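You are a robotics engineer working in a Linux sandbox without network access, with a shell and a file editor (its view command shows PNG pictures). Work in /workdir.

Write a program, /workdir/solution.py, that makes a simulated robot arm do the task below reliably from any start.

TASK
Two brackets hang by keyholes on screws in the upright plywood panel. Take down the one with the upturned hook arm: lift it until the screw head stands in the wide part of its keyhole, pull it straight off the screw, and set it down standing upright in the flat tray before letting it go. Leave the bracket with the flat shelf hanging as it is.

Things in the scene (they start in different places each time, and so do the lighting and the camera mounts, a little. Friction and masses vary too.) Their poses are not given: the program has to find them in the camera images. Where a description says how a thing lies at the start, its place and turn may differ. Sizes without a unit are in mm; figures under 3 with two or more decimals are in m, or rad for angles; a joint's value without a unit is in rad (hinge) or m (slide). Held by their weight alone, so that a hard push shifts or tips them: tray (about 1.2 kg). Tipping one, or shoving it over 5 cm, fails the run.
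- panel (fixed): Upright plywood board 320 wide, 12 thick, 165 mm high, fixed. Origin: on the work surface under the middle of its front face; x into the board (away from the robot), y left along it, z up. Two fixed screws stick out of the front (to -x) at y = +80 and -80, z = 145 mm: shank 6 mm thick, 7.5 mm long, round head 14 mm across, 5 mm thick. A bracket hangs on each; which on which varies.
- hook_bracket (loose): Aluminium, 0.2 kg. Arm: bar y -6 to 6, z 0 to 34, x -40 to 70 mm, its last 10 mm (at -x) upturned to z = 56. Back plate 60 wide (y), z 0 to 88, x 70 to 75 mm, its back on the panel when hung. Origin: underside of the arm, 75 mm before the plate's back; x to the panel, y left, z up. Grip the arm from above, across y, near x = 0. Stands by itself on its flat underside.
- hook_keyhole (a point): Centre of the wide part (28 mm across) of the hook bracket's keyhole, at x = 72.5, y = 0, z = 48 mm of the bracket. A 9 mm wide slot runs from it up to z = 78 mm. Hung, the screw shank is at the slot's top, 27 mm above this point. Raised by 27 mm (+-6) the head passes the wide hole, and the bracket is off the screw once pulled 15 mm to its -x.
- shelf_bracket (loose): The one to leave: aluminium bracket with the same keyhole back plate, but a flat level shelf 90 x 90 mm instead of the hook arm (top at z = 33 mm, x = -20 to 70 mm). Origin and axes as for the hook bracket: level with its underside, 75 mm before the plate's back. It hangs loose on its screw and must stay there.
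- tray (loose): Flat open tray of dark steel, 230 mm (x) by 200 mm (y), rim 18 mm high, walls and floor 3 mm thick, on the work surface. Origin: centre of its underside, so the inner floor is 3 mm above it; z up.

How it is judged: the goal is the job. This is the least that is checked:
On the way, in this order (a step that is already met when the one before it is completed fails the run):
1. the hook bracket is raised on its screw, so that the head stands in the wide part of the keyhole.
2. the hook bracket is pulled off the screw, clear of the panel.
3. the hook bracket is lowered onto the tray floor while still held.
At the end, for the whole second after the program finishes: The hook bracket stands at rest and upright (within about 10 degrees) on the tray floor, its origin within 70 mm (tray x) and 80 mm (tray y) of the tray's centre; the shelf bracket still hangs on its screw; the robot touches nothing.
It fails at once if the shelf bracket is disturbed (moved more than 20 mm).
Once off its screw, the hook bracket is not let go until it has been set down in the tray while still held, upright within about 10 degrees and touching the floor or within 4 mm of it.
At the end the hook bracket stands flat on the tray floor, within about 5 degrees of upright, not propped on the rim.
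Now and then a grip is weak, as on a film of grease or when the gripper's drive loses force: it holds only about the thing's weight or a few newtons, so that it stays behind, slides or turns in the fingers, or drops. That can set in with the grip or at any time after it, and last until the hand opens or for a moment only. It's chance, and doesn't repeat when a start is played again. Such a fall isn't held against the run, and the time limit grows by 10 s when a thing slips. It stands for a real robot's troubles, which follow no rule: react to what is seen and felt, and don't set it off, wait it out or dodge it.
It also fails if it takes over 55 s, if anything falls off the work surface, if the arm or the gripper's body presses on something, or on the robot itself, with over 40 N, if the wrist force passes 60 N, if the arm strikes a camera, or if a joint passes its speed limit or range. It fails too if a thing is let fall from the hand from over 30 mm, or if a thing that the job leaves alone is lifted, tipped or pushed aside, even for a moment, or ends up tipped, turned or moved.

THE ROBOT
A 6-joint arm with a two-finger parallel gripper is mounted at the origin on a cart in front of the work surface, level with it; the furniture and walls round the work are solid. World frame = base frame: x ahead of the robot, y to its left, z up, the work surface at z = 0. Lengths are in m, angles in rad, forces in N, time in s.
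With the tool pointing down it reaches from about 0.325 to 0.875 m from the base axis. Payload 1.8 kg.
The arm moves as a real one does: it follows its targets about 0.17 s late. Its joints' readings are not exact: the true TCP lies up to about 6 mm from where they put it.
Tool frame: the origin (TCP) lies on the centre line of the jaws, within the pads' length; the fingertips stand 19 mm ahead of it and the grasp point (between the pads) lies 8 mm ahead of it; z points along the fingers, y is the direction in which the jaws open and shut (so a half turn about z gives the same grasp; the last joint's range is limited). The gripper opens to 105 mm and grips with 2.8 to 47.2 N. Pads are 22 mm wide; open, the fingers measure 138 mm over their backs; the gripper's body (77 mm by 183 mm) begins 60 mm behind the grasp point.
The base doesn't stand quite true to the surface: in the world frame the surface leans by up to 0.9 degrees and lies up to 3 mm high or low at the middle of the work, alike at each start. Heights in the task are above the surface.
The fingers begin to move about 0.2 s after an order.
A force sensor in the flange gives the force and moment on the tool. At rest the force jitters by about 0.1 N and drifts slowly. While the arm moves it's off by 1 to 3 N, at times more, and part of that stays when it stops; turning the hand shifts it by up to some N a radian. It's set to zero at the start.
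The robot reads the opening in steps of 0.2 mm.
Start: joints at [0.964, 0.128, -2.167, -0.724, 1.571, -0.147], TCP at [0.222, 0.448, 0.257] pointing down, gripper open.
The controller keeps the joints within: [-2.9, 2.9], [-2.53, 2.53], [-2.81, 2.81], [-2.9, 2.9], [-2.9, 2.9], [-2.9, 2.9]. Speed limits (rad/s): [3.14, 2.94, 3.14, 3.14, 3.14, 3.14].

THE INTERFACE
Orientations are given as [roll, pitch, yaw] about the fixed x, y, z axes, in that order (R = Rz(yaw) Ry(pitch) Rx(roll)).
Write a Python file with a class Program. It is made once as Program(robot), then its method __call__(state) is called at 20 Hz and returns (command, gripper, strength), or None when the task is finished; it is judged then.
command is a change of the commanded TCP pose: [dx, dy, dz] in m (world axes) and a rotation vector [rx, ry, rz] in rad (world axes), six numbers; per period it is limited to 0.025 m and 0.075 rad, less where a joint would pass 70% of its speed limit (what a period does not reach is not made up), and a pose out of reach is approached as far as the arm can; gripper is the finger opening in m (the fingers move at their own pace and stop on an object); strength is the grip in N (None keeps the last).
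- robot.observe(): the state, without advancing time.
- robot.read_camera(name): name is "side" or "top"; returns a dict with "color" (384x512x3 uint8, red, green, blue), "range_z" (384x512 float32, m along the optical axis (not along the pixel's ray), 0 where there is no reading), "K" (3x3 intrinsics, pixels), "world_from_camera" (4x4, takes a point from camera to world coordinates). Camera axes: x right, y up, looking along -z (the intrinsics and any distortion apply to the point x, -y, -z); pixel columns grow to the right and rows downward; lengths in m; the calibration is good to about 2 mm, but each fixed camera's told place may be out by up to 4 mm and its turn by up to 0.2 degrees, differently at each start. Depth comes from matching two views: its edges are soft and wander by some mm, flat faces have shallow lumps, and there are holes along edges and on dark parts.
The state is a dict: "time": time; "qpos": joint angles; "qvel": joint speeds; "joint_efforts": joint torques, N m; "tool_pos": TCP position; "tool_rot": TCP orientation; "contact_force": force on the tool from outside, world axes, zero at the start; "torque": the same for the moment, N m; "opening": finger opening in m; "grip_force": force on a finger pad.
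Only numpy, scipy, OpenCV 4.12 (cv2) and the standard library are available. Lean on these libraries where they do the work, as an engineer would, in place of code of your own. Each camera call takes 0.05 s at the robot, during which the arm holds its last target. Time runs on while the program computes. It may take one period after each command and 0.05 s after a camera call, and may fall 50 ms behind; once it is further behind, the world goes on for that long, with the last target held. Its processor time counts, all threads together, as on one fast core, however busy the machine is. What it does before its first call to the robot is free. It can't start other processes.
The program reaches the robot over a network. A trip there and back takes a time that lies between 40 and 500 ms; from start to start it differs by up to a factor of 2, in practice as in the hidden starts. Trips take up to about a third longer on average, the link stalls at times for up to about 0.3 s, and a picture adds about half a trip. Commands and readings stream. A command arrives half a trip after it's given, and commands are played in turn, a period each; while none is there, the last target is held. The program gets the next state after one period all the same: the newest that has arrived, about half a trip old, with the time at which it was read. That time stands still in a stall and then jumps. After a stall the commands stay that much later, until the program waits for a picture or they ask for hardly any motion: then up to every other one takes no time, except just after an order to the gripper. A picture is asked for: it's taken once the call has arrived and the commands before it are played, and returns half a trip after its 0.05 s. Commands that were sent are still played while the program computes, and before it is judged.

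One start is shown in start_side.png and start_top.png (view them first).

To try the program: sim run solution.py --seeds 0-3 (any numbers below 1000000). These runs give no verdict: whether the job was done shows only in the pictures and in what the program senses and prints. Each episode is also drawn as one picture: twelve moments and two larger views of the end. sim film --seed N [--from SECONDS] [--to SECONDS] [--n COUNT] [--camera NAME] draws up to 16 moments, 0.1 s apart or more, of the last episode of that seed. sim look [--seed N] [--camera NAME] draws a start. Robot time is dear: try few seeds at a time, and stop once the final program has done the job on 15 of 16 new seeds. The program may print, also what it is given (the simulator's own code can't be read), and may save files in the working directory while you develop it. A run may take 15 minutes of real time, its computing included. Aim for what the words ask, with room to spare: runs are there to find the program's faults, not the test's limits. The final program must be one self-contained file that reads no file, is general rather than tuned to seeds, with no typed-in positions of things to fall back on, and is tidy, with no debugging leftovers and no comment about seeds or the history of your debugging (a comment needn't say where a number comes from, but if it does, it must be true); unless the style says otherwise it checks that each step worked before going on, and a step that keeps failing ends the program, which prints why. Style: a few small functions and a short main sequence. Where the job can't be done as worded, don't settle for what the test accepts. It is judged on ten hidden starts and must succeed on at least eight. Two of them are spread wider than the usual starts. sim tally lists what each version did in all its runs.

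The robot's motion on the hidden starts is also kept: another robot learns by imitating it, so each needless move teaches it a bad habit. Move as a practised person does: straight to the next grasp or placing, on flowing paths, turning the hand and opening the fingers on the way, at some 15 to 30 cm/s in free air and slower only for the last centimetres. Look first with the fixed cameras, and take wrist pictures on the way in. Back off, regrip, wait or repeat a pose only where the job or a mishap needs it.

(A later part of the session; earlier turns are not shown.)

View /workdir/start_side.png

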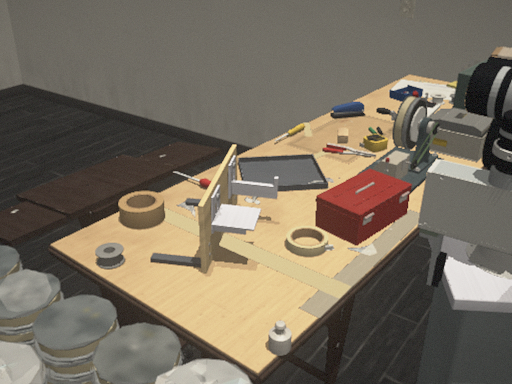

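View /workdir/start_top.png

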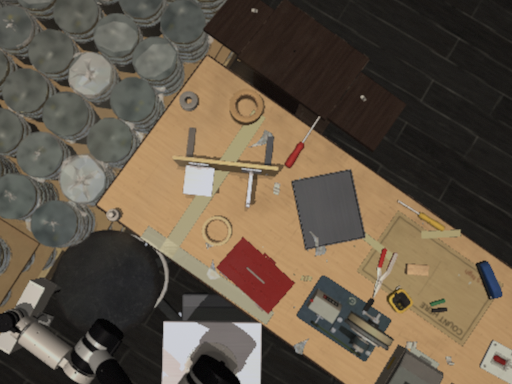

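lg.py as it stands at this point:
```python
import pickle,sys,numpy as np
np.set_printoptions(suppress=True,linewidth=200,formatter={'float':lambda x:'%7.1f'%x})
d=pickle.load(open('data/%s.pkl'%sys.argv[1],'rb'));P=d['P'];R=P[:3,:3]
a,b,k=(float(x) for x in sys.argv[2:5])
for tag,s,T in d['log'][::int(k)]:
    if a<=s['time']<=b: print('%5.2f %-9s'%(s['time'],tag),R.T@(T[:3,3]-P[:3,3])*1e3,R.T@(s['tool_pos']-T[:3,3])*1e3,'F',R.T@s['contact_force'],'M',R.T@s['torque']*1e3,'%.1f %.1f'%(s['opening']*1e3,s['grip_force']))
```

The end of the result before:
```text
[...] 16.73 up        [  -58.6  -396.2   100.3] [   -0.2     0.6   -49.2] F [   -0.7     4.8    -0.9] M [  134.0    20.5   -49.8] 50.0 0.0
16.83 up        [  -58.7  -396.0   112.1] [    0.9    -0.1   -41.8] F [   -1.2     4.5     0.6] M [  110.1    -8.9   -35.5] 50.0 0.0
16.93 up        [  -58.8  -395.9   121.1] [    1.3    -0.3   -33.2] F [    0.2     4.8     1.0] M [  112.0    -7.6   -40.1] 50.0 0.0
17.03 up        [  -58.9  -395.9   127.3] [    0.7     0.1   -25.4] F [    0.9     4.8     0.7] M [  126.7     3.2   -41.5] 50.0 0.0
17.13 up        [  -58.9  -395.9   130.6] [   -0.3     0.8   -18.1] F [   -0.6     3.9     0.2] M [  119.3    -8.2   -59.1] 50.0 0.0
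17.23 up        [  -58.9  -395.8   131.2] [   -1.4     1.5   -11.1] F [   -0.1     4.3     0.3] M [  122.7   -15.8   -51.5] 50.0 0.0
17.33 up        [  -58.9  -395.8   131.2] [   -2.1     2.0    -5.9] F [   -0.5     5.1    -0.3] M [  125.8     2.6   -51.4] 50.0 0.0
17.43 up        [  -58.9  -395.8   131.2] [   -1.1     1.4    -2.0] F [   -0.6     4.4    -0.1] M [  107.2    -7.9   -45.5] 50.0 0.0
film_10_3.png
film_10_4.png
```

View /workdir/pics/film_10_3.png

```bash
cd /workdir; python3 lg.py p3 3.5 17 4; cat > pv.py <<'E'
import pickle,cv2,numpy as np
ims=[]
for n in('p3','p4'):
    d=pickle.load(open(f'data/{n}.pkl','rb'))
    for name,T,f in d['pics']:
        if name in('pre','lift','pull','hover','down','end'): ims.append(cv2.resize(f['side']['color'][110:280,170:340,::-1],None,fx=3,fy=3,interpolation=cv2.INTER_CUBIC))
cv2.imwrite('a.png',np.vstack([np.hstack(ims[i:i+3]) for i in range(0,12,3)]))
E
python3 pv.py
```

View /workdir/a.png

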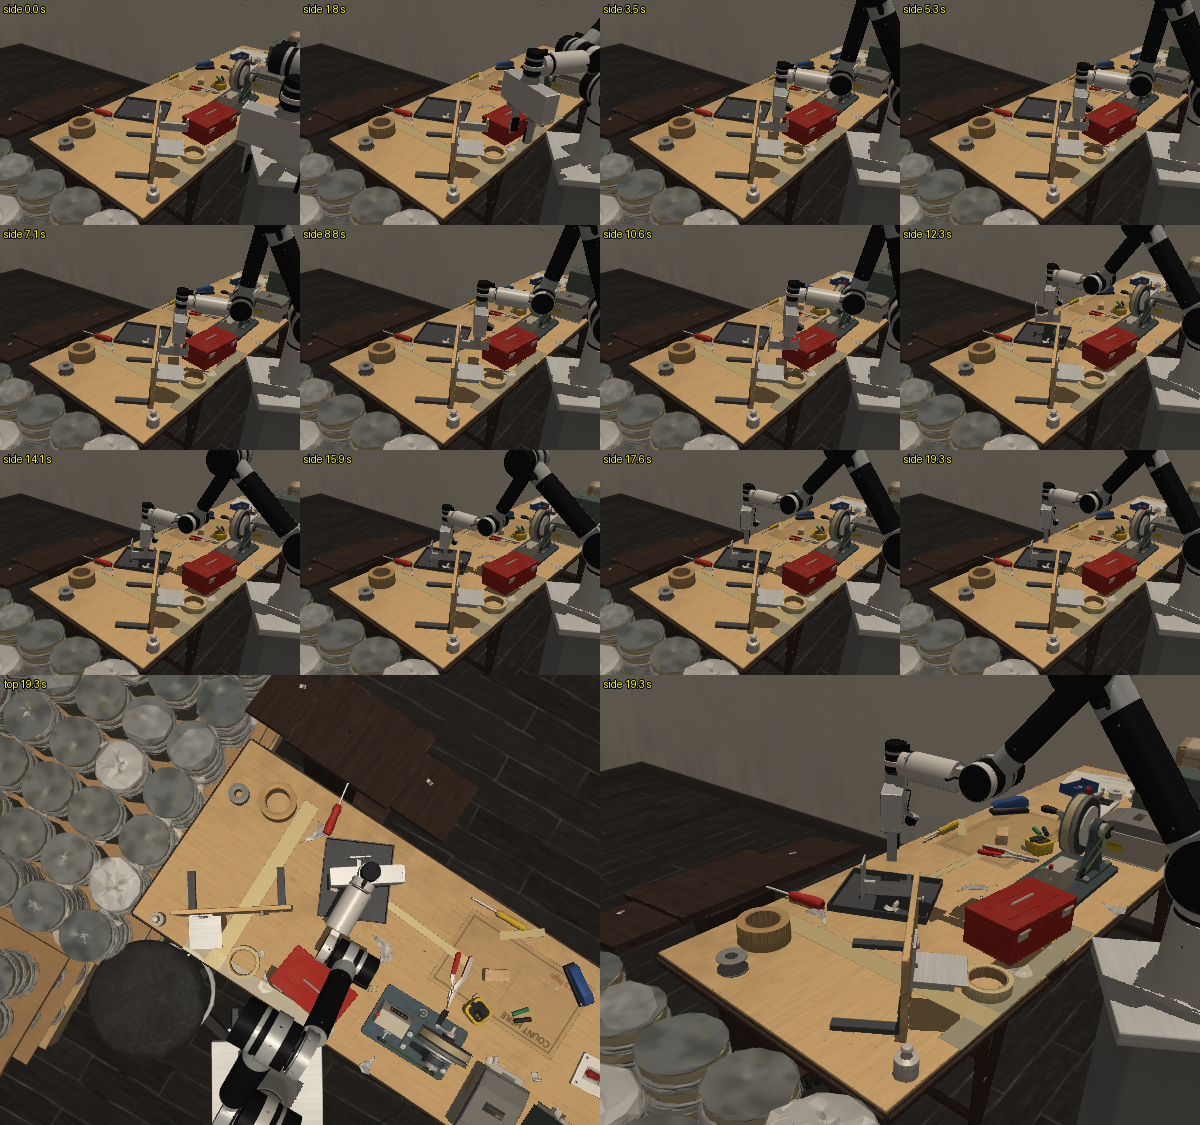

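```text
 3.59 wait      [  -70.9   -80.0    96.8] [    1.2    -0.1     3.1] F [    0.4    -1.7    -0.2] M [  -26.3    22.8   -18.0] 50.0 0.0
 3.79 close     [  -70.9   -80.0    96.8] [    1.0     0.1     2.3] F [    0.5    -1.7    -0.2] M [  -39.4    21.1    -2.0] 50.0 0.0
 4.30 close     [  -70.9   -80.0    96.8] [    0.4     0.3     1.0] F [    0.3    -1.3     0.2] M [  -31.9    13.8   -22.9] 50.0 0.0
 4.50 close     [  -70.9   -80.0    96.8] [    0.3     0.3     0.9] F [    0.0    -1.6    -0.1] M [  -28.9     4.9   -16.3] 33.8 0.0
 4.70 close     [  -70.9   -80.0    96.8] [    0.3     0.5     0.9] F [    0.1     0.9     0.2] M [  229.8   -45.2   120.9] 12.5 11.7
 4.90 close     [  -70.9   -80.0    96.8] [    0.3     0.5     0.8] F [   -0.2     0.4    -0.2] M [  238.9   -29.8   111.7] 12.5 11.7
 5.10 close     [  -70.9   -80.0    96.8] [    0.3     0.5     0.9] F [    0.2     0.6    -0.1] M [  241.7   -33.9   117.6] 12.5 11.7
 5.30 adm       [  -70.9   -79.9    96.8] [    0.3     0.5     0.9] F [   -0.2     0.6    -0.4] M [  231.5   -36.3   106.7] 12.5 11.7
 5.50 adm       [  -70.9   -79.8    96.8] [    0.3     0.3     0.8] F [   -0.1     0.7    -0.5] M [  243.7   -28.1   118.6] 12.5 11.7
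 5.70 adm       [  -70.9   -79.7    96.8] [    0.3     0.2     0.8] F [   -0.0     0.7    -0.5] M [  229.5   -21.8   127.4] 12.5 11.7
 5.89 adm       [  -70.9   -79.5    96.8] [    0.3     0.1     0.8] F [    0.1     0.9    -0.4] M [  252.8   -38.6   111.5] 12.5 11.7
 6.09 adm       [  -70.9   -79.2    96.8] [    0.2    -0.1     0.8] F [   -0.3     5.1     0.9] M [  784.3   -69.0   311.9] 12.1 44.1
 6.30 adm       [  -70.9   -78.4    96.8] [    0.2    -1.0     0.8] F [   -1.0     3.9     0.7] M [  697.5   101.7   337.5] 12.1 44.1
 6.50 adm       [  -70.9   -77.5    96.8] [    0.2    -1.8     0.8] F [   -0.9     4.6     0.5] M [  716.2    90.3   325.1] 12.1 44.1
 6.69 adm       [  -70.9   -76.6    96.8] [    0.2    -2.7     0.8] F [   -0.9     4.7     0.3] M [  733.6    48.9   364.9] 12.1 44.2
 7.22 lift      [  -71.0   -76.6   105.9] [    0.5    -0.6    -8.3] F [    0.4    -2.2    -1.9] M [  -39.8    -9.6   -18.6] 11.9 44.1
 7.42 lift      [  -71.2   -76.6   117.6] [   -0.3     0.4   -18.4] F [    3.8    -0.9    -4.3] M [   56.5  -326.8    -7.4] 11.9 44.5
 7.62 lift      [  -71.4   -76.6   123.8] [   -0.4     0.7   -13.5] F [    9.0    -1.2    -4.0] M [   11.6 -1033.5   -20.2] 11.9 44.8
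 7.81 wait      [  -71.4   -76.6   123.8] [   -2.6     1.2    -4.9] F [    0.5    -3.0    -2.3] M [ -103.8    11.3   -30.7] 11.9 45.0
 8.02 wait      [  -71.4   -76.6   123.8] [   -1.6     1.0    -0.3] F [    0.1    -1.6    -2.3] M [  -28.6    53.6   -12.7] 11.9 45.0
 8.54 pull      [  -74.2   -76.6   123.8] [    2.8     0.5     0.4] F [   -0.0    -1.9    -2.7] M [  -26.1    73.2   -16.2] 11.9 45.0
 8.74 pull      [  -81.8   -76.6   123.8] [   10.8     0.5     1.3] F [    0.2    -1.2    -3.0] M [  -31.9    82.2    -5.0] 11.9 45.0
 8.94 pull      [  -89.5   -76.6   123.8] [   12.6     1.7     1.4] F [    0.8    -1.6    -2.6] M [  -31.6    78.8   -14.4] 11.9 45.0
 9.14 pull      [  -97.1   -76.6   123.8] [   11.7     2.6     1.0] F [    0.6    -2.0    -2.7] M [  -16.4    84.5     1.1] 11.9 45.0
 9.34 pull      [ -104.7   -76.6   123.8] [   11.2     1.0     0.9] F [   -0.0    -1.8    -2.6] M [  -37.8    84.0   -14.2] 11.9 45.0
 9.53 wait      [ -106.4   -76.6   123.8] [    5.6     0.4     0.9] F [    0.3    -1.6    -1.9] M [  -28.5    68.3    -4.9] 11.9 45.0
 9.74 wait      [ -106.4   -76.6   123.8] [    0.8     0.2     1.0] F [    0.4    -1.8    -2.6] M [  -36.8    80.3   -22.6] 11.9 45.0
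 9.94 wait      [ -106.4   -76.6   123.8] [    0.4     0.4     0.9] F [    0.6    -1.6    -2.1] M [  -16.7    59.5    -5.0] 11.9 45.0
10.47 carry     [ -106.6   -79.8   137.8] [    0.6     3.6   -13.0] F [    0.4    -1.5    -2.9] M [  -30.4    72.5   -25.8] 11.9 45.0
10.67 carry     [ -106.7  -108.7   161.2] [   -2.0    31.8   -30.8] F [    0.5    -1.7    -3.4] M [  -11.5    62.3   -21.1] 11.9 45.0
10.87 carry     [ -101.8  -161.5   174.2] [   -8.2    69.7   -24.5] F [    0.1    -0.8    -3.4] M [   47.6    68.4   -20.1] 11.9 45.0
11.07 carry     [  -88.8  -215.3   177.2] [  -17.2    80.7    -7.5] F [    0.3    -0.7    -2.9] M [   -1.7    88.1    -7.4] 11.9 45.0
11.27 carry     [  -63.7  -264.4   174.3] [  -33.4    79.2     6.0] F [    0.0    -2.5    -2.5] M [ -145.1    29.5   -29.5] 11.9 45.0
11.47 carry     [  -24.8  -302.6   165.0] [  -58.8    77.0    16.9] F [   -1.1    -1.2    -2.7] M [  -19.4    90.3    -8.5] 11.9 45.0
11.67 carry     [   18.8  -329.1   144.6] [  -73.7    58.1    33.4] F [    0.2    -2.0    -2.9] M [  -54.3   103.9    -5.1] 11.9 45.0
11.87 carry     [   50.6  -342.7   113.6] [  -65.5    35.9    53.1] F [    1.4    -1.6    -3.0] M [  -59.9    44.6   -25.8] 11.9 45.0
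12.07 carry     [   65.1  -347.7    82.4] [  -40.8    14.0    61.0] F [    0.6    -2.4    -2.5] M [  -56.0   -10.0    -7.7] 11.9 45.0
12.27 carry     [   69.3  -349.1    59.7] [  -21.4     2.3    49.2] F [    0.1    -1.5    -2.0] M [  -60.3    -2.0     9.9] 11.9 45.0
12.47 carry     [   69.9  -349.4    48.5] [  -10.0    -1.8    31.0] F [    0.1    -2.0    -3.0] M [  -54.9    33.8   -26.7] 11.9 45.0
12.67 wait      [   69.9  -349.4    47.0] [   -4.1    -2.4    12.5] F [    0.2    -1.6    -2.3] M [  -57.8    24.6    -9.3] 11.9 45.0
12.87 wait      [   69.9  -349.4    47.0] [   -1.1    -0.1     2.1] F [    0.1    -1.6    -2.8] M [  -20.6    34.0    -9.1] 11.9 45.0
13.07 down      [   69.9  -349.4    46.3] [    0.4     0.3     2.7] F [    0.1    -1.2    -2.9] M [  -30.8    45.0    -8.9] 11.9 45.0
13.57 down      [   69.9  -349.4    43.3] [    0.4     0.4     4.7] F [   -0.1    -1.4    -2.7] M [  -20.6    33.7   -23.5] 11.9 45.0
13.77 down      [   70.0  -349.4    40.3] [    0.3     0.5     5.2] F [   -0.4    -2.1    -2.2] M [  -21.6    40.6    -5.5] 11.9 45.0
13.97 down      [   70.0  -349.5    37.3] [    0.2     0.5     5.0] F [    0.3    -1.7    -2.5] M [  -25.1    44.9   -15.2] 11.9 45.0
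14.16 down      [   70.0  -349.5    34.3] [    0.3     0.5     5.3] F [    0.0    -1.3    -2.1] M [  -28.3    38.1   -14.9] 11.9 45.0
14.37 down      [   70.0  -349.5    31.3] [    0.3     0.5     5.3] F [    0.6    -1.6    -2.3] M [  -31.0    39.2   -18.7] 11.9 45.0
14.57 down      [   70.0  -349.6    28.3] [    0.3     0.5     5.3] F [    0.2    -1.7    -2.7] M [  -33.2    38.7   -19.3] 11.9 45.0
14.77 wait      [   70.1  -349.6    26.0] [    0.9     0.1     5.3] F [   -0.9    -1.4     1.8] M [  133.6  -140.5    21.5] 11.9 45.0
14.93 wait      [   70.1  -349.6    26.0] [    2.1    -0.6     4.6] F [   -1.6    -1.2     8.9] M [  333.7  -401.4    47.3] 11.9 45.0
15.17 wait      [   70.1  -349.6    26.0] [    2.7    -1.0     4.2] F [   -1.9    -0.9     9.8] M [  366.9  -432.6    52.2] 11.9 45.1
15.68 open      [   70.1  -349.6    26.0] [    2.7    -1.0     4.2] F [   -1.7    -1.0     9.6] M [  359.9  -432.4    55.7] 11.9 45.0
15.88 open      [   70.1  -349.6    26.0] [    2.7    -1.0     4.2] F [   -1.6    -1.2     9.4] M [  373.8  -428.5    58.8] 11.9 45.0
16.07 open      [   70.1  -349.6    26.0] [    2.0    -0.6     2.4] F [    0.3    -1.6    -0.7] M [  -35.2    -5.5   -23.9] 38.6 0.0
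16.27 open      [   70.1  -349.6    26.0] [    1.9    -0.6     2.2] F [    0.3    -1.7     0.1] M [  -19.7     1.7   -22.0] 49.8 0.0
16.48 up        [   70.0  -349.5    29.6] [    1.5    -0.3    -1.9] F [    0.2    -1.6     0.3] M [  -36.4   -12.3   -11.5] 50.0 0.0
16.68 up        [   69.9  -349.3    53.6] [    1.1    -0.2   -26.7] F [    0.0    -2.0    -0.1] M [  -24.9   -16.6   -20.4] 50.0 0.0
16.88 up        [   69.6  -349.0    88.1] [   -1.1     1.1   -52.4] F [    0.5    -0.8    -2.4] M [  -39.4   -20.9    -6.1] 50.0 0.0
```

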